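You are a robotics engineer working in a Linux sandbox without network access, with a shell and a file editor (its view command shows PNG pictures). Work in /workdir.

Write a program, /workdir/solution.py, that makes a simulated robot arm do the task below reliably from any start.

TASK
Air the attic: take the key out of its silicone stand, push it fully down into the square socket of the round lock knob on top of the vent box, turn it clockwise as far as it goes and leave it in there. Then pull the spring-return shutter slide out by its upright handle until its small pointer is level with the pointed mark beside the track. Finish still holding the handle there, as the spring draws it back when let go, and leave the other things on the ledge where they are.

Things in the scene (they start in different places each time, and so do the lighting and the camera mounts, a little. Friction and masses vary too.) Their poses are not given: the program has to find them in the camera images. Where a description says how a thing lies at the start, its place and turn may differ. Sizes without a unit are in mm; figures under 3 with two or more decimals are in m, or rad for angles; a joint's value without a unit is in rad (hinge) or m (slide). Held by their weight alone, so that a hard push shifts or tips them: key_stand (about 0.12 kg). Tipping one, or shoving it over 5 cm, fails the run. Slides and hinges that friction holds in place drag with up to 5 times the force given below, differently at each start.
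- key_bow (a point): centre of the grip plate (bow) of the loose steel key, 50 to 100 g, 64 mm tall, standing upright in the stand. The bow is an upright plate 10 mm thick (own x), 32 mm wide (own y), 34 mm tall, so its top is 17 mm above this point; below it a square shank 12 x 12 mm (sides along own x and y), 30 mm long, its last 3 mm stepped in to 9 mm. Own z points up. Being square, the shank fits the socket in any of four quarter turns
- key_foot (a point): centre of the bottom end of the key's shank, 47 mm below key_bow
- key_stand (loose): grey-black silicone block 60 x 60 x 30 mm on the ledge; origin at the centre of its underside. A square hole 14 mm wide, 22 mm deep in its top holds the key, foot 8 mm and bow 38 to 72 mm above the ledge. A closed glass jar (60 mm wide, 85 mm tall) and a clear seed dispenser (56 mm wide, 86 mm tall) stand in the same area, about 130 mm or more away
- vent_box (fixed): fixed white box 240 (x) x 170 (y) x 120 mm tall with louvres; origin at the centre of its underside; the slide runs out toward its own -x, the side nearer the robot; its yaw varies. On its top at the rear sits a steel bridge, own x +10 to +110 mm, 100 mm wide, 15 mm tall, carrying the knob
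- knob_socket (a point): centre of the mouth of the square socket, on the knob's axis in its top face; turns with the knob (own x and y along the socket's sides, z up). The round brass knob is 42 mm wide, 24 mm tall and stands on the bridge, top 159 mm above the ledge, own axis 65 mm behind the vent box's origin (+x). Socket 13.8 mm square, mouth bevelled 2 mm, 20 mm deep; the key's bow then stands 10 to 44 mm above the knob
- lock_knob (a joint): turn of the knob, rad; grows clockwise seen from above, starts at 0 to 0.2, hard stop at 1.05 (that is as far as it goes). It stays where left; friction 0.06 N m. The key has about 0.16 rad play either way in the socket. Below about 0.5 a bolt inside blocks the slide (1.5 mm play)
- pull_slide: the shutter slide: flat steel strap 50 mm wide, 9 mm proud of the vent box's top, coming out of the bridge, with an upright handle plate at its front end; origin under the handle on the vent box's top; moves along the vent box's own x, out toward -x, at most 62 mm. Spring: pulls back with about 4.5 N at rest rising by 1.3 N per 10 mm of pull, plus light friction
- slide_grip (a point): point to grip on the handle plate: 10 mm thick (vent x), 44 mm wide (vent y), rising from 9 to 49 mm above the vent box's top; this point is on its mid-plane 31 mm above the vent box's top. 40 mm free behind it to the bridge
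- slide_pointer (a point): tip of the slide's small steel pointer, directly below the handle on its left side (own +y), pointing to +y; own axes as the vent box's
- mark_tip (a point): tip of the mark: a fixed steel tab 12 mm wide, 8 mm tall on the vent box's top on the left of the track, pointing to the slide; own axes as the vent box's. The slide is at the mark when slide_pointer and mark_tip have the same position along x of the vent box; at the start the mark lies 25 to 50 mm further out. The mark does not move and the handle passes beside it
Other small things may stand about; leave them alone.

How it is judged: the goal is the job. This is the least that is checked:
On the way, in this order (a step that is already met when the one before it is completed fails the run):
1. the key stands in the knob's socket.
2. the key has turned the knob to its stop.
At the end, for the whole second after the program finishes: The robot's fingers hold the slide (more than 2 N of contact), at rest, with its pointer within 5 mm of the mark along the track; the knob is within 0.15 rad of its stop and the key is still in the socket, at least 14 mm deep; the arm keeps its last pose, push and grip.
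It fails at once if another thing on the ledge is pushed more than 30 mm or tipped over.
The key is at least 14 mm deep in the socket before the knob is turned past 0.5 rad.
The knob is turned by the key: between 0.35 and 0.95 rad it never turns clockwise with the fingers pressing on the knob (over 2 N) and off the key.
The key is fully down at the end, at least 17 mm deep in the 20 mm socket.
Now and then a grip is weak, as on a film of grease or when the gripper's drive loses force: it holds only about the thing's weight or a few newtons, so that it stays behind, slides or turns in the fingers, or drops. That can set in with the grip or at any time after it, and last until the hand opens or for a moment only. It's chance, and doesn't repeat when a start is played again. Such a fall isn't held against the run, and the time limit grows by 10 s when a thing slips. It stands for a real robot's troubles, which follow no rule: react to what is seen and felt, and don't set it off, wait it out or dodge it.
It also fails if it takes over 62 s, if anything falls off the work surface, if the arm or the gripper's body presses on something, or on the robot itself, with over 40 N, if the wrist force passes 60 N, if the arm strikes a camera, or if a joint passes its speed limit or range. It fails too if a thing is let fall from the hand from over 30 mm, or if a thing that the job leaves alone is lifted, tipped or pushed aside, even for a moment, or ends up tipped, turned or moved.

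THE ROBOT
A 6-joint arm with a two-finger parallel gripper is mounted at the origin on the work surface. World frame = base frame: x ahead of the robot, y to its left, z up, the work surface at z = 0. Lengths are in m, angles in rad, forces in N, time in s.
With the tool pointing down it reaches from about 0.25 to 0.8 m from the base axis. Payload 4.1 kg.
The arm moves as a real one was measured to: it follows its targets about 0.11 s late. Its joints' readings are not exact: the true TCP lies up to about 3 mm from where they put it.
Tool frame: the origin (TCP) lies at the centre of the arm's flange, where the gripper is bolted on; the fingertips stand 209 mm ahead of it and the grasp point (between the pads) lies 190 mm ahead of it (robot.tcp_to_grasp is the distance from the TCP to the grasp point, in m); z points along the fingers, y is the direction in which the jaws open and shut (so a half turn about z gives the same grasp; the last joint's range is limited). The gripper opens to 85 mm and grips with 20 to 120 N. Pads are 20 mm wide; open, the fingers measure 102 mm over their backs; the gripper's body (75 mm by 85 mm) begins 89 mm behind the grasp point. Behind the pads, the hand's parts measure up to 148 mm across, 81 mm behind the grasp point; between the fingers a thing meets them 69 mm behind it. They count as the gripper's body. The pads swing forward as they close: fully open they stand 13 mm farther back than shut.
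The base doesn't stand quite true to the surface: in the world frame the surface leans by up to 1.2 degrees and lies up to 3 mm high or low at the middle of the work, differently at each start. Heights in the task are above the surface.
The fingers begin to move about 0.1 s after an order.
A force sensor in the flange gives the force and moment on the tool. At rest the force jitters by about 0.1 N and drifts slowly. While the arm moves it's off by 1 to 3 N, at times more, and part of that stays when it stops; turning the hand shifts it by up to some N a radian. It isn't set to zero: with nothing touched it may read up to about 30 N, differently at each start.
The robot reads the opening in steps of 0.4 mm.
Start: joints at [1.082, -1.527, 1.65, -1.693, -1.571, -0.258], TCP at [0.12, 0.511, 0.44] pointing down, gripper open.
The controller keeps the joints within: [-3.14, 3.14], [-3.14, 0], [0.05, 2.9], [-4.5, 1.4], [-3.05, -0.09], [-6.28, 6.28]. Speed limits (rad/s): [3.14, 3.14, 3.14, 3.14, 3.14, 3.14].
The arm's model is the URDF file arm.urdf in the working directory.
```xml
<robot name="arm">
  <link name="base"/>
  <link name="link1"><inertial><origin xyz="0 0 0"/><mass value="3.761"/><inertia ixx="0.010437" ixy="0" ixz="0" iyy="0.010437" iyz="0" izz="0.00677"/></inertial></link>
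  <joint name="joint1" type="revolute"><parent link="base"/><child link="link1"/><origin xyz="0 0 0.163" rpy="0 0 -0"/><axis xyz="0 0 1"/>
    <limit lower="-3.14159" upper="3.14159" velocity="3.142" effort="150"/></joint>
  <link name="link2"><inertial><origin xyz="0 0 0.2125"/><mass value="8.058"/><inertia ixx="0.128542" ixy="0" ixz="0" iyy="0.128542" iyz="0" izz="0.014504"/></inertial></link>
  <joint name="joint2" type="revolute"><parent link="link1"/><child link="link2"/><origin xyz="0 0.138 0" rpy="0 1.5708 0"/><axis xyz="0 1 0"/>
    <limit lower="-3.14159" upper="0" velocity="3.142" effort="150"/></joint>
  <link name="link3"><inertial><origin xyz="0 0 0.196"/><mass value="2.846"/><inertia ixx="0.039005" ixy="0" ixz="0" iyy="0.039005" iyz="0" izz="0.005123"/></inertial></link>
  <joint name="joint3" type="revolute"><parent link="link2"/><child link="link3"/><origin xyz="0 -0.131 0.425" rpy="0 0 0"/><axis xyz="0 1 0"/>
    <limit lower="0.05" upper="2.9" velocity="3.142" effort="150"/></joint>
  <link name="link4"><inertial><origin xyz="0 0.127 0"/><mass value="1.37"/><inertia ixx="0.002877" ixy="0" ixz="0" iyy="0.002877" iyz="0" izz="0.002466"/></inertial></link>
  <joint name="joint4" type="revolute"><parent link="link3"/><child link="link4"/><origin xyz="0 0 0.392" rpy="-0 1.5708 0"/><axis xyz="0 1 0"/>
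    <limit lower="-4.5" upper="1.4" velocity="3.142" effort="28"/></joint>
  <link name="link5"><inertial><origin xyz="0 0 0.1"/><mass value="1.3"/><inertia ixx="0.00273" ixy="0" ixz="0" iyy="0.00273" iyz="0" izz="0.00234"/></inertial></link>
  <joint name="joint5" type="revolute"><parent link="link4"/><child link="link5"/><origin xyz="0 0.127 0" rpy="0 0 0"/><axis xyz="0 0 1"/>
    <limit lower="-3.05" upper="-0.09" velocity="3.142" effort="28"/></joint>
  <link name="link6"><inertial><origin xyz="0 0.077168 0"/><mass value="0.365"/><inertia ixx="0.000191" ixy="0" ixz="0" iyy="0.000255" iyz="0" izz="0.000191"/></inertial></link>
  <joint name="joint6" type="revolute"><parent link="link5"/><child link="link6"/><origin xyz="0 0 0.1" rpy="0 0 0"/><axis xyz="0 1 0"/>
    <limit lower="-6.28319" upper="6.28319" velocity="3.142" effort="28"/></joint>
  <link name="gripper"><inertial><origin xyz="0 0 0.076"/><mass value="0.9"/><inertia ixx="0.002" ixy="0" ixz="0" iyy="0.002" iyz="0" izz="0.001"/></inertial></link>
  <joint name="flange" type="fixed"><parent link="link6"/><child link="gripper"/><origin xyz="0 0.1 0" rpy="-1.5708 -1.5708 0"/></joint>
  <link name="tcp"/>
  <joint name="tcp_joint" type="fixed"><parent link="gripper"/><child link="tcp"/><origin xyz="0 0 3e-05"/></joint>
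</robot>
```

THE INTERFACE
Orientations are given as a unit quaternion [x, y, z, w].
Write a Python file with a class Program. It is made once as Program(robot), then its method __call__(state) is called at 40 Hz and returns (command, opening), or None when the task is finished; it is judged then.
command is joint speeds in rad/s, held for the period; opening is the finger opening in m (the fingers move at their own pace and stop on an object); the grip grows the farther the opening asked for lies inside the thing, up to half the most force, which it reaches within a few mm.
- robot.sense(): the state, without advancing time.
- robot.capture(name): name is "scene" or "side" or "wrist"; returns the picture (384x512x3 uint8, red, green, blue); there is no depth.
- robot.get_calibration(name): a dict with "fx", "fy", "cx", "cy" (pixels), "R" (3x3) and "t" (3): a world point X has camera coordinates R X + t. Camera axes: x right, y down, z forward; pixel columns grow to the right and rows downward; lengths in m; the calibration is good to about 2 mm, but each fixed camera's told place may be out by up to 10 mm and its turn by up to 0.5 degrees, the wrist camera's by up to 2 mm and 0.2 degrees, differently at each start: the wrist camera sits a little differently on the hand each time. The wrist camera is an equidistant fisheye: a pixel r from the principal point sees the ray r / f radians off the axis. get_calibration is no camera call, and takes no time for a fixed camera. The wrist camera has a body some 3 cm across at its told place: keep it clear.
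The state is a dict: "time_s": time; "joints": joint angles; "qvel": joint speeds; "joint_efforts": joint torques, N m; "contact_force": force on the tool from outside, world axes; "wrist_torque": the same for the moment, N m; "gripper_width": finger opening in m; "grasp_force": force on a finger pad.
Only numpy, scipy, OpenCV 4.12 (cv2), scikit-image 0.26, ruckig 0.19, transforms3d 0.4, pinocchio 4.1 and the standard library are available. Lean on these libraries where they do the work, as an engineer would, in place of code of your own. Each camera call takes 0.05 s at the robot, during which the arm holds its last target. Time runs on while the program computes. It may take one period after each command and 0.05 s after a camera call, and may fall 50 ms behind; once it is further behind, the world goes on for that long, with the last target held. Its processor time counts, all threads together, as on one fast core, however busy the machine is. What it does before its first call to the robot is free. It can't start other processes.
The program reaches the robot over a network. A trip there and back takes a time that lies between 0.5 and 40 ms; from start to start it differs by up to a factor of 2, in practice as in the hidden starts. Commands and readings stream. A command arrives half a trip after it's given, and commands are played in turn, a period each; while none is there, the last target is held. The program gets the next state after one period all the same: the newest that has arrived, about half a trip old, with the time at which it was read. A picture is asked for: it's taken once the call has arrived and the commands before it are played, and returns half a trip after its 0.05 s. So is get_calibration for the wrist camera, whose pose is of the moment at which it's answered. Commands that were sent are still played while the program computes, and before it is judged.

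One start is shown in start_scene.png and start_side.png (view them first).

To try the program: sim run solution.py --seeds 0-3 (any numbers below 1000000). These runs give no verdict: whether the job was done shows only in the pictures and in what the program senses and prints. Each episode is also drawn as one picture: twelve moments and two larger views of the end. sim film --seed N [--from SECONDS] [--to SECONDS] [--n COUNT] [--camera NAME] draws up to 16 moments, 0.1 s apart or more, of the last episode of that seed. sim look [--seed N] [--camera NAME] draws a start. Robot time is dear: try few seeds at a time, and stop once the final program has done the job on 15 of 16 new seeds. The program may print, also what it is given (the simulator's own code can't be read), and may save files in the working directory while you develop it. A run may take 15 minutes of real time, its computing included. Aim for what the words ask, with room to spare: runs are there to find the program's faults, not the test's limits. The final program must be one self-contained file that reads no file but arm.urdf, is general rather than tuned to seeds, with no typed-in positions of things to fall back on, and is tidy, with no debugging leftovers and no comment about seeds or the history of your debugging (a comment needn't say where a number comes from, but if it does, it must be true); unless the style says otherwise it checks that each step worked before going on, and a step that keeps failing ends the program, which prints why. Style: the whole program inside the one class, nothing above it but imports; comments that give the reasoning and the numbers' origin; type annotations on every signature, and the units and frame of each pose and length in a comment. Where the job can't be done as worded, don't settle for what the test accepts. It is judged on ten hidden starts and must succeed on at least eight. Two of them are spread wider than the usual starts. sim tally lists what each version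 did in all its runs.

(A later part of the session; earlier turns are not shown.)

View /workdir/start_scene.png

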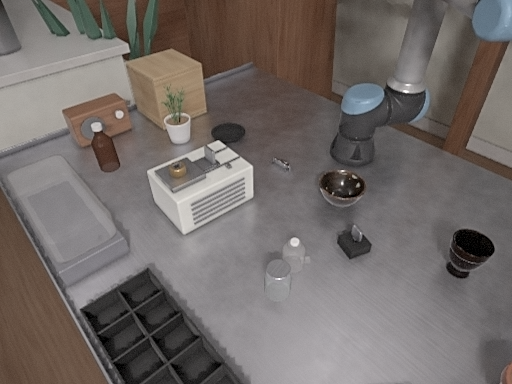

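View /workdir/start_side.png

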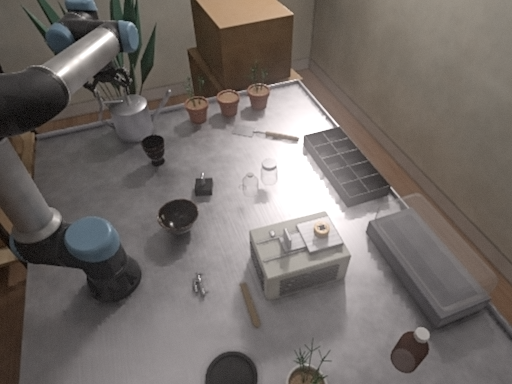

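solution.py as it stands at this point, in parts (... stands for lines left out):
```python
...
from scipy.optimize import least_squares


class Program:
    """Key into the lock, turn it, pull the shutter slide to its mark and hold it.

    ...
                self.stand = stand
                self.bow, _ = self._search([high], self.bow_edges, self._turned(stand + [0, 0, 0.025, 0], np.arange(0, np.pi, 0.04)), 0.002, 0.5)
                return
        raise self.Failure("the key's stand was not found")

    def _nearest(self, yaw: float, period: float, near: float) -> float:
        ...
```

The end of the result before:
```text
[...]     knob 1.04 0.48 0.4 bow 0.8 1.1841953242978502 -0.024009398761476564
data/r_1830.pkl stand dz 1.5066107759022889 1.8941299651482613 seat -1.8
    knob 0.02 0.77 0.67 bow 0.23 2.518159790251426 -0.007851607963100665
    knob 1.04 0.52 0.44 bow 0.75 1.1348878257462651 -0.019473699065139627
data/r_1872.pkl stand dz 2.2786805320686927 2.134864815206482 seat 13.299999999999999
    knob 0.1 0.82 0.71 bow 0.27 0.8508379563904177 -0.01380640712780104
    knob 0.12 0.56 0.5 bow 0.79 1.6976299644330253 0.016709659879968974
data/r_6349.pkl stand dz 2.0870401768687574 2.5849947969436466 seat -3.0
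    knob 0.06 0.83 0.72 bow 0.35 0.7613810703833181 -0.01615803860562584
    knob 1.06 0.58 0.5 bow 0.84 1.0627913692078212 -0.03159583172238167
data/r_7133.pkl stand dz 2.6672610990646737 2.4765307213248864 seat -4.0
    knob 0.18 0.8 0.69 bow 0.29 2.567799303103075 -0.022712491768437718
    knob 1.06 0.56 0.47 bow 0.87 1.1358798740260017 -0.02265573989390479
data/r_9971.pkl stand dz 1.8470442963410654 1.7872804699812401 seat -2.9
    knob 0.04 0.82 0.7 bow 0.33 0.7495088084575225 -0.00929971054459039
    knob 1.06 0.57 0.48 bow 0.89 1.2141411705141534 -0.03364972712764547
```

```bash
cd /workdir; cat > solution.py <<'E'
from typing import Any, Callable, Generator, Sequence

import cv2
import numpy as np
import pinocchio as pin
import ruckig
from scipy.optimize import least_squares


class Program:
    """Put the key in the lock, turn it, pull the shutter slide to its mark and hold it there.

    The fixed cameras only say where to look; everything is measured with the wrist camera from
    straight above, so that the arm's own error is the same when measuring and when acting.

    Units are m, rad, N and s unless a comment says mm or pixels.
    - hand: [x, y, z, yaw, tilt]. The grasp point in the world frame, the heading of the tool's
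      x axis (the camera's side), and a tilt about the jaw axis: 0 is straight down, and a
      positive tilt lowers the camera's side.
    - pose: [x, y, z, yaw] of a thing in the world frame. The box's pose has the vent box's axes
      and its origin in the socket's mouth; the stand's origin is the centre of its top face.
    - edges: (channel, points, outward normals, polarity) in a thing's own frame. Polarity is +1
      if the channel is higher outside, -1 if inside, 0 if the light decides.
    """

    class Failure(Exception):
        """A step that keeps failing. Its text is printed and the program ends."""

    Steps = Generator[np.ndarray, None, Any]  # yields the joint speeds, once a period
    View = dict[str, Any]  # a picture's channels with its calibration
    Edges = tuple[str, np.ndarray, np.ndarray, int]

    DT = 0.025  # the 40 Hz period
    SETTLE = 0.25  # twice the arm's 0.11 s lag, and a network trip
    TRIES = 4
    CLEAR = 0.255  # world z of the grasp point in transit: the key's foot is 45 mm over the knob
    AJAR = 0.036  # opening for the 10 mm plates; the rear finger fits the 40 mm behind the handle
    RAISE = 0.004  # grip above the bow's centre: the fingertips stay 12 mm over the knob
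    BOW_SEATED = 0.027  # bow's centre over the socket's mouth: 47 mm to the foot less 20 mm depth
    STOP = 1.05  # the knob's hard stop
    PLAY = 0.16  # the key's play in the socket, either way
    HANDLE = -0.100  # box x of the handle at rest: 55 mm to the bridge, 40 mm gap, half its 10 mm
    SLANT = 0.44  # tilt for picking up a lying key: the gripper's body stays 70 mm over the ledge

    def __init__(self, robot: Any) -> None:
        self.robot = robot
        self.model = pin.buildModelFromUrdf("arm.urdf")
        self.data = self.model.createData()
        self.tcp = self.model.getFrameId("tcp")

        # Box frame. Top, bridge and knob are from the task's sizes (the top 2 mm lower, as its
        # edges are rounded); the rails, the socket's 23 mm steel frame and the outline of the
        # mark (mm, about its own axis) were measured in wrist pictures.
        ring = np.c_[np.cos(np.arange(32) * np.pi / 16), np.sin(np.arange(32) * np.pi / 16), np.zeros(32)]
        self.box_edges = [("colour", *self._rectangle((-0.065, 0, -0.041), (0.120, 0.085), 16), 0),
                          ("colour", *self._rectangle((-0.005, 0, -0.024), (0.050, 0.050), 10), 0),
                          ("colour", *self._rectangle((-0.148, 0, -0.036), (0.030, 0.032), 8, (1, 3)), 0)]
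        self.rim_edges = ("brass", 0.021 * ring - [0, 0, 0.002], ring, -1)
        self.frame_edges = ("brass", *self._rectangle((0, 0, 0), (0.0115, 0.0115), 9), 1)
        self.mark_edges = self._polygon([(0, 35), (6, 41), (6, 56), (-6, 56), (-6, 41)], -0.031)
        # Stand frame.
        self.stand_edges = ("light", *self._rectangle((0, 0, 0), (0.030, 0.030), 12), 1)
        # About the bow's centre: upright, with its rounded top 3 mm under the task's 17 mm, and
        # lying flat (mm), with x pointing away from the foot.
        self.bow_edges = [("light", *self._rectangle((0, 0, 0.014), (0.005, 0.016), 10, (0, 2), 0.7), -1),
                          ("light", *self._rectangle((0, 0, 0.014), (0.005, 0.016), 4, (1, 3), 0.4), -1)]
        self.lying_edges = self._polygon([(17, -16), (17, 16), (-17, 16), (-17, 6), (-46, 6), (-46, -6),
                                          (-17, -6), (-17, -16)], 0.003)

        self.box = self.socket = self.stand = np.zeros(4)  # poses, set by the surveys
        self.mark = 0.0  # box x of the mark, set by the survey
        self.mount = np.zeros(2)  # error of the wrist camera's told place, tool x and y
        self.zero = np.zeros(6)  # force and moment that the sensor reads untouched, world axes
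        self.opening = 0.085
        self.state = robot.sense()
        self.joints = np.array(self.state["joints"])  # the targets, as commanded so far
        tool, wrist = self._tool(self.joints), robot.get_calibration("wrist")
        self.hand = np.r_[self._grasp_point(), np.arctan2(tool[1, 0], tool[0, 0]), 0.0]  # as commanded
        self.home = self.hand.copy()
        self.eye = tool[:3, :3].T @ (-wrist["R"].T @ wrist["t"] - tool[:3, 3])  # camera, tool frame
        self.steps = self._job()

    def __call__(self, state: dict[str, Any]) -> tuple[np.ndarray, float] | None:
        self.state = state
        try:
            return next(self.steps), self.opening
        except StopIteration:
            return None
        except self.Failure as failure:
            print(f"Gave up at {state['time_s']:.1f} s: {failure}.")
            return None

    def _job(self) -> Steps:
        fixed = [self._capture(name) for name in ("scene", "side")]
        # The box comes first, so that the key goes straight from the stand to the socket.
        yield from self._survey_box(fixed)
        bow_yaw = yield from self._survey_stand(fixed)
        in_hand = yield from self._bring_key(fixed, bow_yaw)
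        yield from self._unlock(in_hand)
        yield from self._open_shutter()

    # ---------------------------------------------------------------- finding the things

    def _survey_box(self, fixed: Sequence[View]) -> Steps:
        """Measure the box, the socket, the mark and the wrist camera's mounting error."""
        # The knob is a brass spot of 42 mm, its middle 148 mm over the ledge, amid grey steel.
        for spot in self._candidates(*self._blobs(fixed, "brass", (0.35, 0, 0.148), 0.65, 0.016, 0.045)):
            outward = np.arctan2(spot[1], spot[0])
            middle = self._place(np.r_[spot, outward], [-0.05, 0, 0])
            high = yield from self._look(middle, 0.33, outward + np.pi / 2)  # the whole top in view
            grid, score = self._blobs([high], "brass", (*spot[:2], 0.155), 0.08, 0.020, 0.040)
            # The slide's side is the one nearer the robot, which leaves half a turn to search.
            poses = self._poses(grid.reshape(-1, 3)[score.argmax()], outward + np.arange(-1.6, 1.6, 0.02))
            box = self._search(high, self.box_edges, poses, 0.004, 0.1)
            box, _, support = self._fit([high], [*self.box_edges, self.rim_edges], box, (0.007, 0.004, 0.003))
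            if score.max() < 0.02 or support < 0.35:  # on the box these came out over 0.04 and 0.6
                continue

            # At z 0.205 the fingertips are about 30 mm over the handle, the box's highest part.
            side = box[3] + np.pi / 2
            track = yield from self._look(self._place(box, [self.HANDLE - 0.037, 0.030, 0]), 0.205, side)
            across = yield from self._look(box, 0.205, side - np.pi / 2)
            along = yield from self._look(box, 0.205, side)
            views = [high, track, across, along]
            socket, _, _ = self._fit([along], [self.rim_edges], box, (0.006, 0.003), (0, 1))
            poses = self._poses(socket, box[3] - np.arange(-0.1, 0.4, 0.03))
            socket = self._search(along, [self.frame_edges], poses, 0.0015, 0.05)
            # The slanting views give the height. The two from above, a quarter turn apart, give
            # the place and the mounting error, which turns with the hand while the knob does not.
            socket, self.mount, _ = self._fit(views, [self.frame_edges], socket, (0.006, 0.003, 0.002), range(6))
            socket, self.mount, support = self._fit([across, along], [self.frame_edges, self.rim_edges], socket,
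                                                    (0.003, 0.002), (0, 1, 3, 4, 5))
            if support < 0.5 or np.abs(self.mount).max() > 0.005:
                self.mount = np.zeros(2)
                continue
            box, _, _ = self._fit(views, self.box_edges, box, (0.005, 0.003))
            self.socket, self.box = socket, np.r_[socket[:3], box[3]]

            # Three views tell the mark from shadows; the one from above places it without parallax.
            # It lies 25 to 50 mm out, and the slide's travel ends at 62 mm.
            rough, clarity = self._find_mark([high, track, along], self.HANDLE - 0.039, 0.023)
            if clarity < 1.4:  # real marks scored over 2.5
                raise self.Failure("the mark beside the track cannot be made out")
            self.mark, _ = self._find_mark([track], rough, 0.003)
            return
        raise self.Failure("the vent box and its knob were not found")

    def _find_mark(self, views: Sequence[View], near: float, reach: float) -> tuple[float, float]:
        """Box x of the mark within reach of near, and its score over the median score."""
        xs = near + np.arange(-reach, reach, 0.0003)
        scores = np.zeros(len(xs))
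        for view in views:
            rows = [np.c_[self._place(self.box, np.outer(xs, [1, 0, 0]) + [0, y, 0]), np.full(len(xs), self.box[3])]
                    for y in (-0.001, 0, 0.001)]
            scores += np.max([self._all_sides(view, self.mark_edges, poses, 0.0007) for poses in rows], 0)
        return float(xs[scores.argmax()]), float(scores.max() / np.median(scores))

    def _survey_stand(self, fixed: Sequence[View]) -> Steps:
        """Measure the stand; returns the yaw of the bow."""
        # A dark spot of 60 mm. Dark things that also show 90 mm up are too tall to be the stand.
        grid, low = self._blobs(fixed, "dark", (0.35, 0, 0.02), 0.65, 0.026, 0.065)
        _, tall = self._blobs(fixed, "dark", (0.35, 0, 0.09), 0.65, 0.026, 0.065)
        for spot in self._candidates(grid, low - 0.7 * np.maximum(tall, 0)):
            view = yield from self._look(spot, self.CLEAR, self.hand[3])
            grid, score = self._blobs([view], "dark", (*spot[:2], 0.03), 0.07, 0.026, 0.055)
            poses = self._poses(grid.reshape(-1, 3)[score.argmax()], np.arange(0, np.pi / 2, 0.08), 0.018)
            stand = self._search(view, [self.stand_edges], poses, 0.003, 0.5)
            stand, _, support = self._fit([view], [self.stand_edges], stand, (0.008, 0.004, 0.003))
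            # The stand gave a support over 0.9, round things about 0.5 at most. As the height
            # follows from the size in the picture, it also rules out squares of another size.
            if support > 0.7 and abs(stand[2] - 0.03) < 0.02:
                self.stand = stand
                poses = self._poses(stand + [0, 0, 0.025, 0], np.arange(0, np.pi, 0.04))
                return self._search(view, self.bow_edges, poses, 0.002, 0.5)[3]
        raise self.Failure("the key's stand was not found")

    def _inspect_stand(self, bow_yaw: float) -> Steps:
        """Returns the pose of the bow's centre, or None if the stand is empty."""
        yaw = self._nearest(bow_yaw + np.pi / 2, np.pi, self.box[3] + np.pi / 2)
        view = yield from self._look(self.stand, 0.17, yaw)  # fingertips 150 mm up, over the jar
        poses = self._poses(self.stand, self.stand[3] + np.arange(-0.2, 0.21, 0.1), 0.012)
        stand = self._search(view, [self.stand_edges], poses, 0.003, 0.5)
        stand, _, support = self._fit([view], [self.stand_edges], stand, (0.005, 0.003))
        if support > 0.6:
            self.stand = stand
        poses = self._poses(self.stand + [0, 0, 0.025, 0], np.arange(0, np.pi, 0.05), 0.003)  # 55 mm less 30
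        bow = self._search(view, self.bow_edges, poses, 0.002, 0.5)
        bow, _, support = self._fit([view], self.bow_edges, bow, (0.003, 0.002), (0, 1, 3))
        bright = np.median(self._contrast(view, self.bow_edges[0], bow[None], 0.002)) > 0.1
        return bow if support > 0.6 and bright else None

    def _inspect_lock(self) -> Steps:
        """Update the socket's yaw; returns the yaw of the key's width, or None if there is no key."""
        view = yield from self._look(self.box, self.CLEAR, self.hand[3])
        # The knob's whole travel is under a quarter turn, so the square frame tells its angle.
        poses = self._poses(self.socket, self.box[3] - np.arange(-0.2, 1.3, 0.02))
        self.socket = self._search(view, [self.frame_edges], poses, 0.0015, 0.05)
        # Seen from above, the bow covers the brass ring at two opposite places.
        angles = np.arange(0, np.pi, 0.03)
        rays = np.c_[np.cos(angles), np.sin(angles), np.zeros_like(angles)]
        ring = self.socket[:3] + rays[:, None] * np.array([-0.018, -0.016, 0.016, 0.018])[:, None]
        brass = self._read(view["brass"], self._project(view, ring)).mean(1)
        covered = np.clip(1 - brass / np.percentile(brass, 70), 0, 1)
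        if covered.max() < 0.55:  # seen: 0.35 at most without the key, 0.75 or more with it
            return None
        return float(np.angle(np.sum(covered ** 2 * np.exp(2j * angles))) / 2)

    def _find_fallen_key(self, before: Sequence[View]) -> Steps:
        """Returns the pose of the centre of the bow of a key that lies flat."""
        # With the arm back at its start, even the shadows are as in the first pictures.
        yield from self._move([*self.home[:2], self.CLEAR, *self.home[3:]])
        yield from self._move(self.home)
        yield from self._wait(self.SETTLE)
        after = [self._capture(name) for name in ("scene", "side")]
        for old, new in zip(before, after):
            change = new["dark"] - old["dark"]
            new["change"] = np.abs(change - np.median(change))
            gone = self._project(new, self.stand[:3] + np.array([[0, 0, 0.015], [0, 0, 0.035]]))
            cv2.line(new["change"], *np.rint(gone).astype(int), 0, 18)  # where the key stood, pixels
        grid, score = self._blobs(after, "change", (0.35, 0, self.stand[2] - 0.025), 0.65, 0.02, 0.06)
        top_grid, top_score = self._blobs(after, "change", (0.35, 0, self.box[2] - 0.03), 0.65, 0.02, 0.06)
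        local = (grid - self.box[:3]) @ self._turn(self.box[3])
        on_box = (np.abs(local[..., 0] + 0.065) < 0.120) & (np.abs(local[..., 1]) < 0.085)
        grid[on_box], score[on_box] = top_grid[on_box], top_score[on_box]
        for spot in self._candidates(grid, score):
            view = yield from self._look(spot, max(0.19, spot[2] + 0.1), self.box[3] + np.pi / 2)
            poses = self._poses(spot, np.arange(-np.pi, np.pi, 0.13), 0.036)
            key = poses[self._all_sides(view, self.lying_edges, poses, 0.002).argmax()]
            key, _, support = self._fit([view], [self.lying_edges], key, (0.004, 0.003, 0.002), (0, 1, 3))
            if support > 0.6:
                return key
        raise self.Failure("the key fell and was not found lying flat")

    # ---------------------------------------------------------------- the key

    def _bring_key(self, fixed: Sequence[View], bow_yaw: float) -> Steps:
        """Get the key into the socket; returns whether the hand still holds it, fully seated."""
        for _ in range(self.TRIES):
            bow = yield from self._inspect_stand(bow_yaw)
            if bow is not None:
                if not (yield from self._take_key(bow)):
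                    print("The grip on the key was weak; taking it again.")
                    continue
                yaw = self._nearest(self.socket[3], np.pi / 2, self.box[3] + np.pi / 2)
                if (yield from self._insert_key(self._key_grip(yaw))):
                    return True
            else:
                print("The key has fallen; picking it up.")
                key = yield from self._find_fallen_key(fixed)
                seat = yield from self._take_fallen_key(key)
                if seat is not None:
                    yield from self._insert_key(seat)
            yield from self._let_go()
            if (yield from self._inspect_lock()) is not None:
                return False
        raise self.Failure("the key could not be brought into the socket")

    def _key_grip(self, yaw: float) -> np.ndarray:
        """The hand that holds the key upright and fully down in the socket."""
        return np.r_[self.socket[:2], self.socket[2] + self.BOW_SEATED + self.RAISE, yaw, 0]

    def _take_key(self, bow: np.ndarray) -> Steps:
        """Lift the key from the stand; returns False, with the hand open, if the grip was weak."""
        grip = np.r_[bow[:2], bow[2] + self.RAISE, self._nearest(bow[3] + np.pi / 2, np.pi, self.hand[3]), 0]
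        self.opening = self.AJAR
        yield from self._move(self._above(grip, 0.065))
        yield from self._move(grip, 0.15)
        if (yield from self._grip()):
            # Slowly for the hole's 22 mm, so as not to jerk the light stand along.
            yield from self._move(self._above(grip, 0.03), 0.08, self._weak)
            yield from self._move(self._above(grip, self.CLEAR - grip[2]), halt=self._weak)
            if not self._weak():
                return True
            if self._holding():  # still over the hole: stand the key back in it
                yield from self._move(self._above(grip, min(0.03, self.hand[2] - grip[2])))
                yield from self._press(grip[2], 0.001)
        yield from self._let_go(grip[2] + 0.065)
        return False

    def _take_fallen_key(self, key: np.ndarray) -> Steps:
        """Pick up a lying key; returns the hand that would seat it in the socket, or None."""
        # The jaws close on the bow's 32 mm width. Slanted towards the foot, the hand stands the
        # key up by swinging a quarter turn, and then still points a little downwards.
        grip = np.r_[self._place(key, [0.005, 0, 0.017]), self._nearest(key[3], 2 * np.pi, self.hand[3]), self.SLANT]
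        self.opening = 0.048
        yield from self._move([*grip[:2], self.hand[2], *grip[3:]])
        yield from self._move(self._above(grip, 0.018), 0.15)
        # The bow is only 10 mm high, so the fingertips feel for the surface, and then make room
        # for the pads' forward swing.
        touched = yield from self._press(grip[2], 0.015)
        yield from self._move(self._above(self.hand, 0.0035))
        if not touched or not (yield from self._grip()) or self.state["gripper_width"] < 0.024:
            return None
        yield from self._move(self._above(self.hand, self.CLEAR + 0.02 - self.hand[2]), 0.4)
        # Pointing away from the robot, the swing needs only the arm's pitch joints. The bow's
        # mid-plane is then 16 mm ahead of the grasp point, and its centre 5 mm below.
        yaw = self._nearest(self.socket[3], np.pi / 2, np.arctan2(self.socket[1], self.socket[0]))
        yield from self._move([*self.hand[:3], yaw, 0])
        place = self._place(np.r_[self.socket[:3], yaw], [-0.016, 0, self.BOW_SEATED + 0.005])
        return np.r_[place, yaw, self.SLANT - np.pi / 2]

    def _insert_key(self, seat: np.ndarray) -> Steps:
        """Push the held key down to the hand pose seat; returns whether it is firmly there.

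        On False the key is gone or is in the socket in an unknown grip, and the hand may open.
        """
        yield from self._move([*seat[:2], max(self.hand[2], self.CLEAR), *seat[3:]])
        # A key that turned in the fingers is off only along the pads. The stepped foot and the
        # bevel catch 4 mm either way, so tries 5 mm apart leave no gap.
        for miss in (0, 0.005, -0.005, 0.010, -0.010):
            if not self._holding():
                return False
            # 34 mm is the bow's height: a key cannot have slid farther and still be held.
            yield from self._move([*self._place(seat, [miss, 0, 0.034]), *seat[3:]])
            if not (yield from self._press(seat[2], 0.007)):
                return False
            if self._grasp_point()[2] < seat[2] + 0.005:
                return not self._weak()
            # Stopped high: the key either slid down in the fingers or stands on the socket's rim.
            if (yield from self._caught()):
                return False
            yield from self._move(self._above(self.hand, 0.008))
        raise self.Failure("the key does not go into the socket")

    def _caught(self) -> Steps:
        """Returns whether the socket's walls stop the key when it is moved 3 mm each way."""
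        yield from self._move(self._above(self.hand, 0.002))
        centre, sideways = self.hand, self._turn(self.hand[3])[:, 1]
        forces = []
        for shift in (-0.003, 0.003):
            yield from self._move(centre + np.r_[shift * sideways, 0, 0], 0.03)
            yield from self._wait(self.SETTLE)
            forces.append(self._wrench()[:3] @ sideways)
        yield from self._move(centre, 0.03)
        return forces[0] - forces[1] > 6 or self._weak()

    def _unlock(self, in_hand: bool) -> Steps:
        """Turn the knob to its stop, and leave the key in it."""
        width_yaw = None if in_hand else self.hand[3]
        for _ in range(self.TRIES):
            if not in_hand:
                in_hand = yield from self._regrip_key(width_yaw)
            if in_hand:
                yield from self._turn_key()
            yield from self._let_go()
            in_hand, width_yaw = False, (yield from self._inspect_lock())
            if width_yaw is None:
                raise self.Failure("the key is no longer in the socket")
            if self.box[3] - self.socket[3] > self.STOP - 0.07:  # pictures tell it to about 0.03
                return
            print("The knob is short of its stop; turning it again.")
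        raise self.Failure("the knob does not turn to its stop")

    def _regrip_key(self, width_yaw: float) -> Steps:
        """Grip the key in the socket and push it down; returns whether it is firmly seated."""
        yaw = self._nearest(self.socket[3], np.pi / 2, width_yaw)
        seat = self._key_grip(self._nearest(yaw, np.pi, self.box[3] + 1.0))
        self.opening = self.AJAR
        yield from self._move([*seat[:2], self.CLEAR, *seat[3:]])
        yield from self._move(seat, 0.15)
        return (yield from self._grip()) and (yield from self._press(seat[2], 0.007))

    def _turn_key(self) -> Steps:
        # Hand yaw at which the key, having used up its play, brings the knob to the stop.
        end = self._nearest(self.socket[3], np.pi / 2, self.hand[3]) - self.socket[3] + self.box[3]
        end -= self.STOP + self.PLAY
        while self.hand[3] > end and not self._weak():
            yield from self._glide(self._give(), -0.8)
        # The grip is a spring of about 3 N m/rad, and the moment's zero moves by up to 1 N m/rad as
        # the hand turns. So the stop is a rise from the last low, larger than the knob's friction
        # (0.3 N m at most), and 0.35 rad more is enough to reach it.
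        low = np.inf
        while self.hand[3] > end - 0.35 and self._wrench()[5] < low + 0.35 and not self._weak():
            low = min(low, self._wrench()[5])
            yield from self._glide(self._give(), -0.3)
        yield from self._wait(0.15)
        # Unwind that spring, by less than the key's whole play, so that the knob stays.
        yield from self._move(self.hand + [0, 0, 0, 0.22, 0])

    # ---------------------------------------------------------------- the slide

    def _open_shutter(self) -> Steps:
        # The pads take the handle by its faces, so the rear one pulls it without need of friction.
        # 34 mm over the box's top leaves the fingertips 6 mm over the strap.
        rest = np.r_[self._place(self.box, [self.HANDLE, 0, -0.005]), self.box[3] + np.pi / 2, 0]
        self.opening = self.AJAR
        yield from self._move([*rest[:2], self.CLEAR, *rest[3:]])
        yield from self._move(rest, 0.2)
        for _ in range(self.TRIES):
            yield from self._tare()
            if (yield from self._grip()) and (yield from self._pull()):
                return
            print("The slide is not held at the mark; gripping it again.")
            yield from self._move(rest, 0.06)  # led back, so that it does not snap shut
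            self.opening = self.AJAR
            yield from self._wait(0.4)
        raise self.Failure("the slide cannot be pulled to the mark and held")

    def _pull(self) -> Steps:
        """Pull the gripped handle out; returns whether it is held at the mark, at rest."""
        out, start = -self._turn(self.box[3])[:, 0], self.hand[:3]
        # The pointer is under the handle, midway between the pads. Arm and fingers were seen to
        # give by about 1 mm under the spring.
        goal = self._place(self.box, [self.mark - 0.001, 0, 0])
        while (left := (goal - self.hand[:3]) @ out) > 1e-4:
            if self._weak() or -self._wrench()[:3] @ out > 25:  # the spring gives 13 N at most
                return False
            # Slow over the first millimetres, where a bolt would stop the slide.
            speed = min(0.04, 0.012 + 3 * max((self.hand[:3] - start) @ out, 0), 8 * left)
            give = self._give()
            yield from self._glide(give + (speed - give @ out) * out)
        yield from self._wait(0.4)
        # The spring's pull (7.7 N or more here) shows that the slide has come along, and the
        # mark, seen once more, that the hand is where it should be.
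        mark, _ = self._find_mark([self._capture("wrist")], self.mark, 0.006)
        yield from self._wait(2 * self.DT)
        off = (self._place(self.box, [mark, 0, 0]) - self._grasp_point()) @ out
        return not self._weak() and -self._wrench()[:3] @ out > 4 and abs(off) < 0.004

    # ---------------------------------------------------------------- touch

    def _holding(self) -> bool:
        return self.state["gripper_width"] > 0.004  # a squeezed 10 mm plate reads 7 mm

    def _weak(self) -> bool:
        return self.state["grasp_force"] < 30 or not self._holding()  # a sound grip reads 60 N

    def _grip(self) -> Steps:
        """Close the hand; returns whether the grip is sound."""
        yield from self._wait(0.1)
        self.opening = 0.0
        yield from self._wait(0.6)  # 0.1 s delay, up to 0.2 s travel, then the force builds up
        return not self._weak()

    def _let_go(self, height: float = CLEAR) -> Steps:
        """Open the hand and rise to the world z height, pointing down."""
        self.opening = max(self.AJAR, self.state["gripper_width"] + 0.018) if self.opening == 0 else self.opening
        yield from self._wait(0.45)
        yield from self._move(self._above(self.hand, max(height - self.hand[2], 0)))
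        yield from self._move([*self.hand[:4], 0])

    def _press(self, expected: float, beyond: float) -> Steps:
        """Feel downwards to beyond below the world z expected; returns whether something bore 8 N."""
        yield from self._tare()
        firm = 0
        for _ in range(round(6 / self.DT)):
            push = self._wrench()[2]
            firm = firm + 1 if push > 8 else 0
            # The force has to last, as a brush with the bevel also gives a short peak.
            if firm == 10 or self.hand[2] < expected - beyond:
                break
            # Contact is about 11 N/mm stiff: with the arm's lag, 20 mm/s peaks near 25 N, and the
            # slow approach settles at 14 N without ringing.
            free = push < 3 and self.hand[2] > expected + 0.004
            yield from self._glide(np.r_[self._give()[:2], -0.02 if free else -0.008 * (1 - push / 14)])
        return firm == 10

    def _tare(self) -> Steps:
        yield from self._wait(self.SETTLE)
        readings = []
        for _ in range(4):
            readings.append(self._wrench() + self.zero)
            yield from self._wait(self.DT)
        self.zero = np.mean(readings, 0)

    def _wrench(self) -> np.ndarray:
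        """Force and moment on the tool since the last tare, world axes."""
        return np.r_[self.state["contact_force"], self.state["wrist_torque"]] - self.zero

    def _give(self) -> np.ndarray:
        """World velocity that yields to forces above the sensor's 3 N error in motion."""
        force = self._wrench()[:3]
        return 0.0003 * (force - np.clip(force, -3, 3))  # m/s per N; stable at 11 N/mm and 0.15 s lag

    # ---------------------------------------------------------------- motion

    @staticmethod
    def _turn(yaw: float) -> np.ndarray:
        return pin.rpy.rpyToMatrix(0.0, 0.0, float(yaw))

    def _place(self, pose: np.ndarray, points: np.ndarray | Sequence[float]) -> np.ndarray:
        """Points in the frame of a pose, in the world frame."""
        return np.asarray(points) @ self._turn(pose[3]).T + pose[:3]

    @staticmethod
    def _nearest(yaw: float, period: float, near: float) -> float:
        return float(yaw + period * np.round((near - yaw) / period))

    @staticmethod
    def _above(hand: np.ndarray, rise: float) -> np.ndarray:
        return hand + [0, 0, rise, 0, 0]

    def _tool(self, joints: np.ndarray) -> np.ndarray:
        """The TCP's 4 x 4 pose in the world frame."""
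        pin.framesForwardKinematics(self.model, self.data, np.asarray(joints))
        return self.data.oMf[self.tcp].homogeneous

    def _grasp_point(self) -> np.ndarray:
        """The grasp point by the joints' readings, world frame."""
        return (self._tool(self.state["joints"]) @ [0, 0, self.robot.tcp_to_grasp, 1])[:3]

    def _solve(self, hand: np.ndarray) -> np.ndarray:
        """The joints for a hand close to the present one, by Newton's method."""
        turn = pin.rpy.rpyToMatrix(np.pi, float(hand[4]), float(hand[3]))
        flange = hand[:3] - turn[:, 2] * self.robot.tcp_to_grasp
        joints = self.joints.copy()
        for _ in range(10):
            tool = self._tool(joints)
            error = np.r_[flange - tool[:3, 3], pin.log3(turn @ tool[:3, :3].T)]
            within = np.all((joints > self.model.lowerPositionLimit) & (joints < self.model.upperPositionLimit))
            if np.abs(error).max() < 1e-6 and within:
                return joints
            jacobian = pin.computeFrameJacobian(self.model, self.data, joints, self.tcp, pin.LOCAL_WORLD_ALIGNED)
            joints += np.linalg.solve(jacobian, error)
        raise self.Failure("the next pose is out of the arm's reach")

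    def _step(self, hand: np.ndarray) -> Steps:
        joints = self._solve(hand)
        speeds = (joints - self.joints) / self.DT
        self.hand, self.joints = hand, joints
        yield speeds

    def _glide(self, velocity: np.ndarray, spin: float = 0.0) -> Steps:
        """One period at a world velocity and a rate of yaw."""
        yield from self._step(self.hand + np.r_[velocity, spin, 0] * self.DT)

    def _move(self, goal: np.ndarray | Sequence[float], speed: float = 0.6,
              halt: Callable[[], bool] = lambda: False) -> Steps:
        """Take the hand along a straight line to goal, or brake on the way once halt is true."""
        plan, path = ruckig.InputParameter(5), ruckig.Trajectory(5)
        plan.current_position, plan.target_position = list(self.hand), list(goal)
        plan.max_velocity = [speed] * 3 + [2.0, 1.0]
        plan.max_acceleration = [1.8] * 3 + [8.0, 4.0]
        plan.max_jerk = [15.0] * 3 + [60.0, 30.0]
        plan.synchronization = ruckig.Synchronization.Phase
        ruckig.Ruckig(5).calculate(plan, path)
        time, pace = 0.0, 1.0
        while time < path.duration and pace > 0:
            ahead = np.array(path.at_time(min(time + self.DT, path.duration))[0])
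            fastest = np.abs(self._solve(ahead) - self.joints).max() / self.DT
            time = min(time + pace * self.DT / max(1.0, fastest / 2.4), path.duration)  # limit 3.14 rad/s
            yield from self._step(np.array(path.at_time(time)[0]))
            if pace < 1 or halt():
                pace -= 0.25

    def _wait(self, seconds: float) -> Steps:
        for _ in range(round(seconds / self.DT)):
            yield np.zeros(6)

    def _look(self, point: np.ndarray, height: float, yaw: float) -> Steps:
        """Returns a wrist view from straight over a world point, the grasp point at world z height."""
        goal = np.r_[(point[:3] - self._turn(yaw) @ (self.eye * [1, -1, 0]))[:2], height, yaw, 0]
        if height < self.CLEAR and np.linalg.norm(goal[:2] - self.hand[:2]) > 0.18:
            yield from self._move(self._above(goal, self.CLEAR - height))  # long ways are gone high
        yield from self._move(goal)
        yield from self._wait(self.SETTLE)
        return self._capture("wrist")

    # ---------------------------------------------------------------- pictures

    def _capture(self, name: str) -> View:
        image = self.robot.capture(name)
        tool = self._tool(self.joints)[:3, :3] if name == "wrist" else None
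        return self._view(image, self.robot.get_calibration(name), tool)

    @staticmethod
    def _view(image: np.ndarray, calibration: dict[str, Any], tool: np.ndarray | None) -> View:
        """Channels that do not depend on the exposure; the added constants calm the dark's noise."""
        rgb = cv2.GaussianBlur(image.astype(np.float32), (0, 0), 0.7)
        red, green, blue = cv2.split(rgb)
        total = red + green + blue
        return {**calibration, "tool": tool, "light": total / total.mean(), "dark": -np.log(total / 3 + 15),
                "colour": np.log(rgb + 15), "brass": (np.minimum(red, green) - blue) / (total + 40)}

    def _project(self, view: View, points: np.ndarray, mount: np.ndarray | None = None) -> np.ndarray:
        """Pixels of world points: pinhole for the fixed cameras, equidistant for the wrist's."""
        if view["tool"] is None:
            local = points @ view["R"].T + view["t"]
            scale = 1 / np.maximum(local[..., 2], 1e-3)
        else:
            shift = view["tool"][:, :2] @ (self.mount if mount is None else mount)
            local = (points - shift) @ view["R"].T + view["t"]
            radius = np.hypot(local[..., 0], local[..., 1]) + 1e-12
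            scale = np.arctan2(radius, local[..., 2]) / radius
        return local[..., :2] * scale[..., None] * [view["fx"], view["fy"]] + [view["cx"], view["cy"]]

    @staticmethod
    def _read(image: np.ndarray, pixels: np.ndarray) -> np.ndarray:
        """An image's values at a rows x columns x 2 array of pixels."""
        return cv2.remap(image, pixels.astype(np.float32), None, cv2.INTER_LINEAR, borderMode=cv2.BORDER_REPLICATE)

    @staticmethod
    def _rectangle(centre: Sequence[float], half: Sequence[float], count: int,
                   sides: Sequence[int] = (0, 1, 2, 3), span: float = 0.8) -> tuple[np.ndarray, np.ndarray]:
        """Points and normals on the sides +x, +y, -x, -y of a level rectangle, short of its corners."""
        normals = np.repeat(np.array([[1.0, 0, 0], [0, 1, 0], [-1, 0, 0], [0, -1, 0]])[list(sides)], count, 0)
        along = np.cross(normals, [0, 0, 1]) * np.tile(np.linspace(-span, span, count), len(sides))[:, None]
        return centre + (normals + along) * [*half, 0], normals

    @staticmethod
    def _polygon(corners_mm: Sequence[Sequence[float]], height: float) -> Edges:
        """Edges of a level, anticlockwise polygon, 8 points a side."""
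        corners = np.c_[np.array(corners_mm) / 1000, np.full(len(corners_mm), height)]
        sides = np.roll(corners, -1, 0) - corners
        points = corners[:, None] + sides[:, None] * np.linspace(0.1, 0.9, 8)[:, None]
        normals = np.cross(sides, [0, 0, 1]) / np.linalg.norm(sides, axis=1, keepdims=True)
        return "colour", points.reshape(-1, 3), np.repeat(normals, 8, 0), 0

    def _blobs(self, views: Sequence[View], channel: str, centre: Sequence[float], half: float,
               inner: float, outer: float) -> tuple[np.ndarray, np.ndarray]:
        """A level world grid, and by how much a disc at each point tops the ring around it."""
        cell = max(half / 130, 0.002)
        axis = np.arange(-half, half, cell)
        grid = np.stack([*np.meshgrid(axis, axis, indexing="ij"), np.zeros((len(axis),) * 2)], -1) + centre
        disc = cv2.getStructuringElement(cv2.MORPH_ELLIPSE, (2 * int(inner / cell) + 1,) * 2).astype(np.float32)
        around = np.rint(outer / cell * np.exp(1j * np.arange(12) * np.pi / 6))
        scores = []
        for view in views:
            plane = self._read(view[channel], self._project(view, grid))
            smooth = cv2.GaussianBlur(plane, (0, 0), 1.5)
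            # The third highest of twelve: a neighbour is allowed, being part of a larger thing is not.
            ring = np.sort([np.roll(smooth, (int(at.real), int(at.imag)), (0, 1)) for at in around], 0)[-3]
            score = cv2.filter2D(plane, -1, disc / disc.sum()) - ring
            if view["tool"] is None:  # a fixed camera's told place may be 10 mm out
                score = cv2.dilate(score, np.ones((2 * round(0.01 / cell) + 1,) * 2))
            scores.append(cv2.GaussianBlur(score, (0, 0), 1.5))
        return grid, np.min(scores, 0) + 0.3 * np.mean(scores, 0)  # the views have to agree

    @staticmethod
    def _candidates(grid: np.ndarray, score: np.ndarray) -> list[np.ndarray]:
        """The three best world points within the arm's reach, at least 70 mm apart."""
        radius = np.hypot(grid[..., 0], grid[..., 1])
        score = np.where((radius > 0.25) & (radius < 0.8), score, -np.inf)
        spots = []
        for _ in range(3):
            spots.append(grid.reshape(-1, 3)[score.argmax()])
            score[np.linalg.norm(grid - spots[-1], axis=-1) < 0.07] = -np.inf
        return spots

    @staticmethod
    def _poses(point: np.ndarray, yaws: np.ndarray, spread: float = 0.0) -> np.ndarray:
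        """Poses with each of the yaws, 3 mm apart up to spread from a world point."""
        shifts = np.arange(-spread, spread + 1e-6, 0.003)
        return np.stack(np.meshgrid(point[0] + shifts, point[1] + shifts, point[2], yaws), -1).reshape(-1, 4)

    @staticmethod
    def _strength(step: np.ndarray, edges: Edges) -> np.ndarray:
        """How much a step, outside less inside, speaks for an edge. A step in hue counts too."""
        if edges[0] != "colour":
            return edges[3] * step
        grey = step.mean(-1)
        return np.abs(grey) + np.linalg.norm(step - grey[..., None], axis=-1)

    def _contrast(self, view: View, edges: Edges, poses: np.ndarray, gap: float) -> np.ndarray:
        """Strength of the step from gap inside to gap outside each edge point: poses x points."""
        channel, points, normals, _ = edges
        cos, sin = np.cos(poses[:, 3:4]), np.sin(poses[:, 3:4])
        values = []
        for x, y, z in ((points + gap * normals).T, (points - gap * normals).T):
            world = np.stack([cos * x - sin * y, sin * x + cos * y, z + 0 * cos], -1) + poses[:, None, :3]
            values.append(self._read(view[channel], self._project(view, world)))
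        return self._strength(values[0] - values[1], edges)

    def _search(self, view: View, model: Sequence[Edges], poses: np.ndarray, gap: float, full: float) -> np.ndarray:
        """The pose that fits best. Steps saturate at full, so that no single glint can win."""
        scores = sum(np.tanh(self._contrast(view, edges, poses, gap) / full).mean(1) for edges in model)
        return poses[scores.argmax()]

    def _all_sides(self, view: View, polygon: Edges, poses: np.ndarray, gap: float) -> np.ndarray:
        """Geometric mean of the sides' strengths at each pose: a shadow's one strong side loses."""
        sides = np.tanh(self._contrast(view, polygon, poses, gap) / 0.15).reshape(len(poses), -1, 8).mean(-1)
        return np.exp(np.log(sides + 0.05).mean(-1))

    def _fit(self, views: Sequence[View], model: Sequence[Edges], pose: np.ndarray, reaches: Sequence[float],
             free: Sequence[int] = (0, 1, 2, 3)) -> tuple[np.ndarray, np.ndarray, float]:
        """Refine a pose on the edges found within each reach in turn.

        free indexes [x, y, z, yaw, mount x, mount y]. Returns the pose, the mounting error and
        the support: the share of edge points that end within 1.2 pixels of an edge.
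        """
        guess, free = np.r_[pose, self.mount], list(free)

        def misses(values: np.ndarray) -> np.ndarray:
            trial = guess.copy()
            trial[free] = values
            gaps = [((self._project(view, self._place(trial, points), trial[4:]) - pixels) * across).sum(1)
                    for view, points, pixels, across in found]
            return np.concatenate([*gaps, 10 * (values - guess[free])])  # a faint tie, in case few are seen

        for reach in reaches:
            found = [(view, *self._match(view, edges, guess, reach)) for view in views for edges in model]
            result = least_squares(misses, guess[free], loss="cauchy", f_scale=0.7, max_nfev=10,
                                   x_scale=np.array([1, 1, 1, 20, 1, 1])[free] * 1e-3)
            guess[free] = result.x
        total = len(views) * sum(len(edges[1]) for edges in model)
        return guess[:4], guess[4:], float(np.sum(np.abs(result.fun[:-len(free)]) < 1.2) / total)

    def _match(self, view: View, edges: Edges, guess: np.ndarray,
               reach: float) -> tuple[np.ndarray, np.ndarray, np.ndarray]:
        """The edge points that are seen, the pixels of the steps found and the normals there."""
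        channel, points, normals, _ = edges
        offsets = np.linspace(-1, 1, 25)
        probes = points[:, None] + normals[:, None] * reach * offsets[:, None]
        line = self._project(view, self._place(guess, probes), guess[4:])
        beside = self._project(view, self._place(guess, points + 1e-3 * np.cross(normals, [0, 0, 1])), guess[4:])
        across = (beside - line[:, 12])[:, ::-1] * [1, -1]
        across /= np.linalg.norm(across, axis=1, keepdims=True)
        across *= np.sign(((line[:, -1] - line[:, 0]) * across).sum(1))[:, None]
        outside, inside = (self._read(view[channel], line + sign * across[:, None]) for sign in (1, -1))
        step = self._strength(outside - inside, edges)
        # The strongest step, nearer ones preferred, placed to a fraction of a pixel by its centroid.
        best = np.arange(len(points)), (step * (1 - 0.5 * offsets ** 2)).argmax(1)
        weight = np.clip(step - 0.6 * step[best][:, None], 1e-9, None)
        weight *= np.linalg.norm(line - line[best][:, None], axis=-1) < 1.5
        pixels = (line * weight[..., None]).sum(1) / weight.sum(1, keepdims=True)
        # The fingers reach up to row 222 of the wrist picture.
        seen = (step[best] > 0.025) & np.all((pixels > 2) & (pixels < [509, 222]), 1)
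        return points[seen], pixels[seen], across[seen]
E
python3 - <<'E'
s=open('/workdir/solution.py').read()
s=s.replace("""        in_hand = yield from self._bring_key(fixed, bow_yaw)
        yield from self._unlock(in_hand)
""","""        width_yaw = yield from self._bring_key(fixed, bow_yaw)
        yield from self._unlock(width_yaw)
""")
s=s.replace('''"""Get the key into the socket; returns whether the hand still holds it, fully seated."""''','''"""Get the key into the socket.

        Returns None if the hand still holds it, fully seated, or else the yaw of its width.
        """''')
s=s.replace("""self._key_grip(yaw))):
                    return True""","""self._key_grip(yaw))):
                    return None""")
s=s.replace("""            if (yield from self._inspect_lock()) is not None:
                return False
""","""            if (width_yaw := (yield from self._inspect_lock())) is not None:
                return width_yaw
""")
s=s.replace('''    def _unlock(self, in_hand: bool) -> Steps:
        """Turn the knob to its stop, and leave the key in it."""
        width_yaw = None if in_hand else self.hand[3]
        for _ in range(self.TRIES):
            if not in_hand:
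                in_hand = yield from self._regrip_key(width_yaw)
            if in_hand:
                yield from self._turn_key()
            yield from self._let_go()
            in_hand, width_yaw = False, (yield from self._inspect_lock())
''','''    def _unlock(self, width_yaw: float | None) -> Steps:
        """Turn the knob to its stop and leave the key in it; width_yaw is None if it is in hand."""
        for _ in range(self.TRIES):
            if width_yaw is None or (yield from self._regrip_key(width_yaw)):
                yield from self._turn_key()
            yield from self._let_go()
            width_yaw = yield from self._inspect_lock()
''')
open('/workdir/solution.py','w').write(s)
E
cat > dev/wrap.txt <<'E'

import pickle
np.set_printoptions(precision=4,suppress=True,linewidth=200)
class Program(Core):
    def __init__(s,robot):
        s.shots=[];s.log=[];s.notes=[];s.was=False; super().__init__(robot)
    def _note(s,*a,quiet=False):
        a=[round(float(x),4) if isinstance(x,(float,np.floating)) else x for x in a]
        if not quiet: print('%.1f'%s.state['time_s'],*a)
        s.notes.append((s.state['time_s'],a))
    def _view(s,image,c,tool):
        T=s._tool(s.joints)
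        s.shots.append(dict(name='fixed' if tool is None else 'wrist',im=image,c=c,T=T,t=s.state['time_s'],mount=s.mount.copy())); return super()._view(image,c,tool)
    def _fit(s,*a):
        r=super()._fit(*a); s._note('fit',len(a[1][0][1]),r[0],r[2],quiet=True); return r
    def _find_mark(s,*a):
        r=super()._find_mark(*a); s._note('mark',round((s.HANDLE-r[0])*1e3,1),round(r[1],2),quiet=a[2]==.003); return r
    def _press(s,e,b):
        r=yield from super()._press(e,b); s._note('press',r,round((s._grasp_point()[2]-e)*1e3,1),s._wrench()[:3].round(1)); return r
    def _inspect_lock(s):
        r=yield from super()._inspect_lock(); s._note('lock',r,s.box[3]-s.socket[3]); return r
    def _inspect_stand(s,y):
        r=yield from super()._inspect_stand(y); s._note('bow',r,'box',s.box,[round(n[1][3],2) for n in s.notes if n[1][0]=='fit']); return r
    def _find_fallen_key(s,b):
        r=yield from super()._find_fallen_key(b); s._note('fallen',r,s.notes[-1][1][3]); return r
    def _caught(s):
        r=yield from super()._caught(); s._note('caught',r); return r
    def _pull(s):
        r=yield from super()._pull(); s._note('pull',r,s._wrench()[:3].round(1),s.state['gripper_width']); return r
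    def save(s):
        fn='data/s_%04d.pkl'%(int(abs(s.shots[0]['c']['t'][0])*1e7)%10000)
        pickle.dump((s.shots,s.log,s.notes,{k:getattr(s,k,None) for k in ('box','socket','stand','mark','mount')}),open(fn,'wb')); return fn
    def meddle(s,r): return r
    def __call__(s,st):
        s.state=st
        s.log.append(np.r_[st['time_s'],s.hand,s._grasp_point(),s._wrench(),st['gripper_width'],st['grasp_force'],s.opening,s.hand[4]])
        shut=len(s.log)>20 and all(l[17]==0 for l in s.log[-20:]); w=shut and s._weak()
        if w and not s.was: s._note('WEAK',st['gripper_width'],st['grasp_force'],s.hand)
        s.was=w
        r=super().__call__(st)
        if r is None: print(s.save())
        elif len(s.log)%200==0: s.save()
        return s.meddle(r)
E
cat > dev/go.sh <<'E'
cd /workdir; sed 's/^class Program:/class Core:/' solution.py > dev/run.py; cat dev/wrap.txt $2 >> dev/run.py; sim run dev/run.py --seeds $1 | grep -v -e drawn -e printed: | sed 's/(forces smoothed.*limit)//'
E
sed -i 's/r_{sys/s_{sys/' dev/lg.py
bash dev/go.sh 14-21
```

```text
seed 14: ran (27.2 s, 0.17 s of it while the program computed)
  peaks : {'wrist_N': 14.23, 'joint_speed': 0.67}
    6.1 mark 34.1 3.01
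    8.9 bow [0.5505 0.2811 0.0511 2.7602] box [ 0.5428 -0.1939  0.1596  0.2242] [0.73, 0.81, 0.82, 0.99, 0.66, 0.98, 1.0, 0.75]
    16.7 press True -1.1 [-2.5  1.1 14.1]
    21.1 lock 0.6355 1.04
    25.8 mark 32.9 1.56
    25.9 pull True [ 8.5  4.1 -3.6] 0.0073
    data/s_9944.pkl
seed 15: ran (26.65 s, 0.17 s of it while the program computed)
  peaks : {'wrist_N': 13.52, 'joint_speed': 0.67}
    5.9 mark 37.7 2.73
    8.5 bow [0.5191 0.3324 0.0545 0.6386] box [ 0.604  -0.0108  0.1539 -0.2646] [0.86, 0.88, 0.81, 0.98, 0.65, 1.0, 1.0, 0.61]
    16.0 press True -0.5 [-3.4 -0.2 14.1]
    20.5 lock 0.1807 1.06
    25.2 mark 35.0 1.56
    25.3 pull True [10.4 -3.8 -3. ] 0.0073
    data/s_6334.pkl
seed 16: ran (26.45 s, 0.12 s of it while the program computed)
  peaks : {'wrist_N': 13.83, 'joint_speed': 0.66}
    5.9 mark 29.6 2.88
    8.6 bow [0.557  0.3704 0.0526 0.4474] box [ 0.6098 -0.0705  0.1597 -0.2514] [0.69, 0.47, 0.83, 0.83, 0.65, 1.0, 1.0, 0.86]
    16.1 press True 0.3 [-4.1  1.2 13.6]
    20.5 lock 0.1366 1.02
    25.0 mark 28.7 2.03
    25.1 pull True [ 9.1 -1.2 -1.4] 0.0073
    data/s_3967.pkl
seed 17: ran (26.43 s, 0.17 s of it while the program computed)
  peaks : {'wrist_N': 13.01, 'joint_speed': 0.66}
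    6.0 mark 45.2 3.23
    8.2 bow [0.4684 0.1929 0.055  0.3442] box [ 0.6514 -0.0995  0.1573 -0.0701] [0.8, 0.59, 0.87, 0.94, 0.61, 1.0, 1.0, 1.0]
    15.8 press True -2.1 [-2.7  0.7 13.2]
    20.1 lock 0.3632 1.04
    25.0 mark 44.3 1.81
    25.1 pull True [12.4 -0.2 -2.4] 0.0073
    data/s_7544.pkl
seed 18: ran (25.24 s, 0.16 s of it while the program computed)
  peaks : {'wrist_N': 14.96, 'joint_speed': 0.66}
    6.1 mark 26.0 3.45
    8.4 bow [0.5064 0.1421 0.0556 2.9818] box [ 0.5867 -0.1693  0.1607 -0.2417] [0.76, 0.75, 0.94, 0.99, 0.57, 1.0, 0.98, 1.0]
    10.8 WEAK 0.0093 12.5935 [0.5064 0.1421 0.0838 1.411  0.    ]
    15.1 press True 4.7 [-3.   1.4 15.6]
    19.4 lock 0.1379 1.04
    23.8 mark 24.5 1.66
    23.9 pull True [ 7.4 -3.  -3.3] 0.0073
    data/s_7455.pkl
seed 19: ran (25.77 s, 0.09 s of it while the program computed)
  peaks : {'wrist_N': 15.7, 'joint_speed': 0.66}
    5.9 mark 41.3 2.03
    8.2 bow [0.3408 0.2606 0.0526 0.1689] box [ 0.6259 -0.0758  0.1565 -0.2281] [0.62, 0.59, 0.92, 0.88, 0.51, 1.0, 1.0, 1.0]
    12.3 WEAK 0.0093 13.0145 [ 0.6203 -0.0691  0.255   1.2059  0.    ]
    15.2 press True 5.0 [-2.   3.4 15.2]
    19.5 lock 0.1846 1.06
    24.4 mark 40.4 1.74
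    24.5 pull True [12.4  3.4 -3.5] 0.0073
    data/s_6228.pkl
seed 20: ran (25.82 s, 0.08 s of it while the program computed)
  peaks : {'wrist_N': 13.53, 'joint_speed': 0.66}
    5.9 mark 28.7 3.01
    8.2 bow [0.5326 0.2587 0.052  0.3708] box [ 0.5554 -0.0626  0.1609 -0.1267] [0.78, 0.88, 0.83, 0.93, 0.58, 1.0, 0.98, 1.0]
    15.7 press True -0.6 [-2.8  1.  14.2]
    19.9 lock 0.2715 1.04
    24.4 mark 29.0 1.87
    24.5 pull True [ 9.2 -0.5 -3.1] 0.0073
    data/s_1909.pkl
seed 21: ran (26.61 s, 0.11 s of it while the program computed)
  peaks : {'wrist_N': 12.04, 'joint_speed': 0.66}
    6.1 mark 45.5 2.74
    8.5 bow [0.6445 0.1414 0.05   2.9065] box [ 0.6145 -0.1988  0.1589  0.2001] [0.81, 0.84, 0.89, 0.99, 0.57, 0.98, 1.0, 1.0]
    16.1 press True -1.3 [-1.5  1.2 13.1]
    20.3 lock 0.649 1.04
    25.2 mark 42.5 2.07
    25.3 pull True [10.6  4.   3.8] 0.0073
    data/s_3496.pkl
8 run
```

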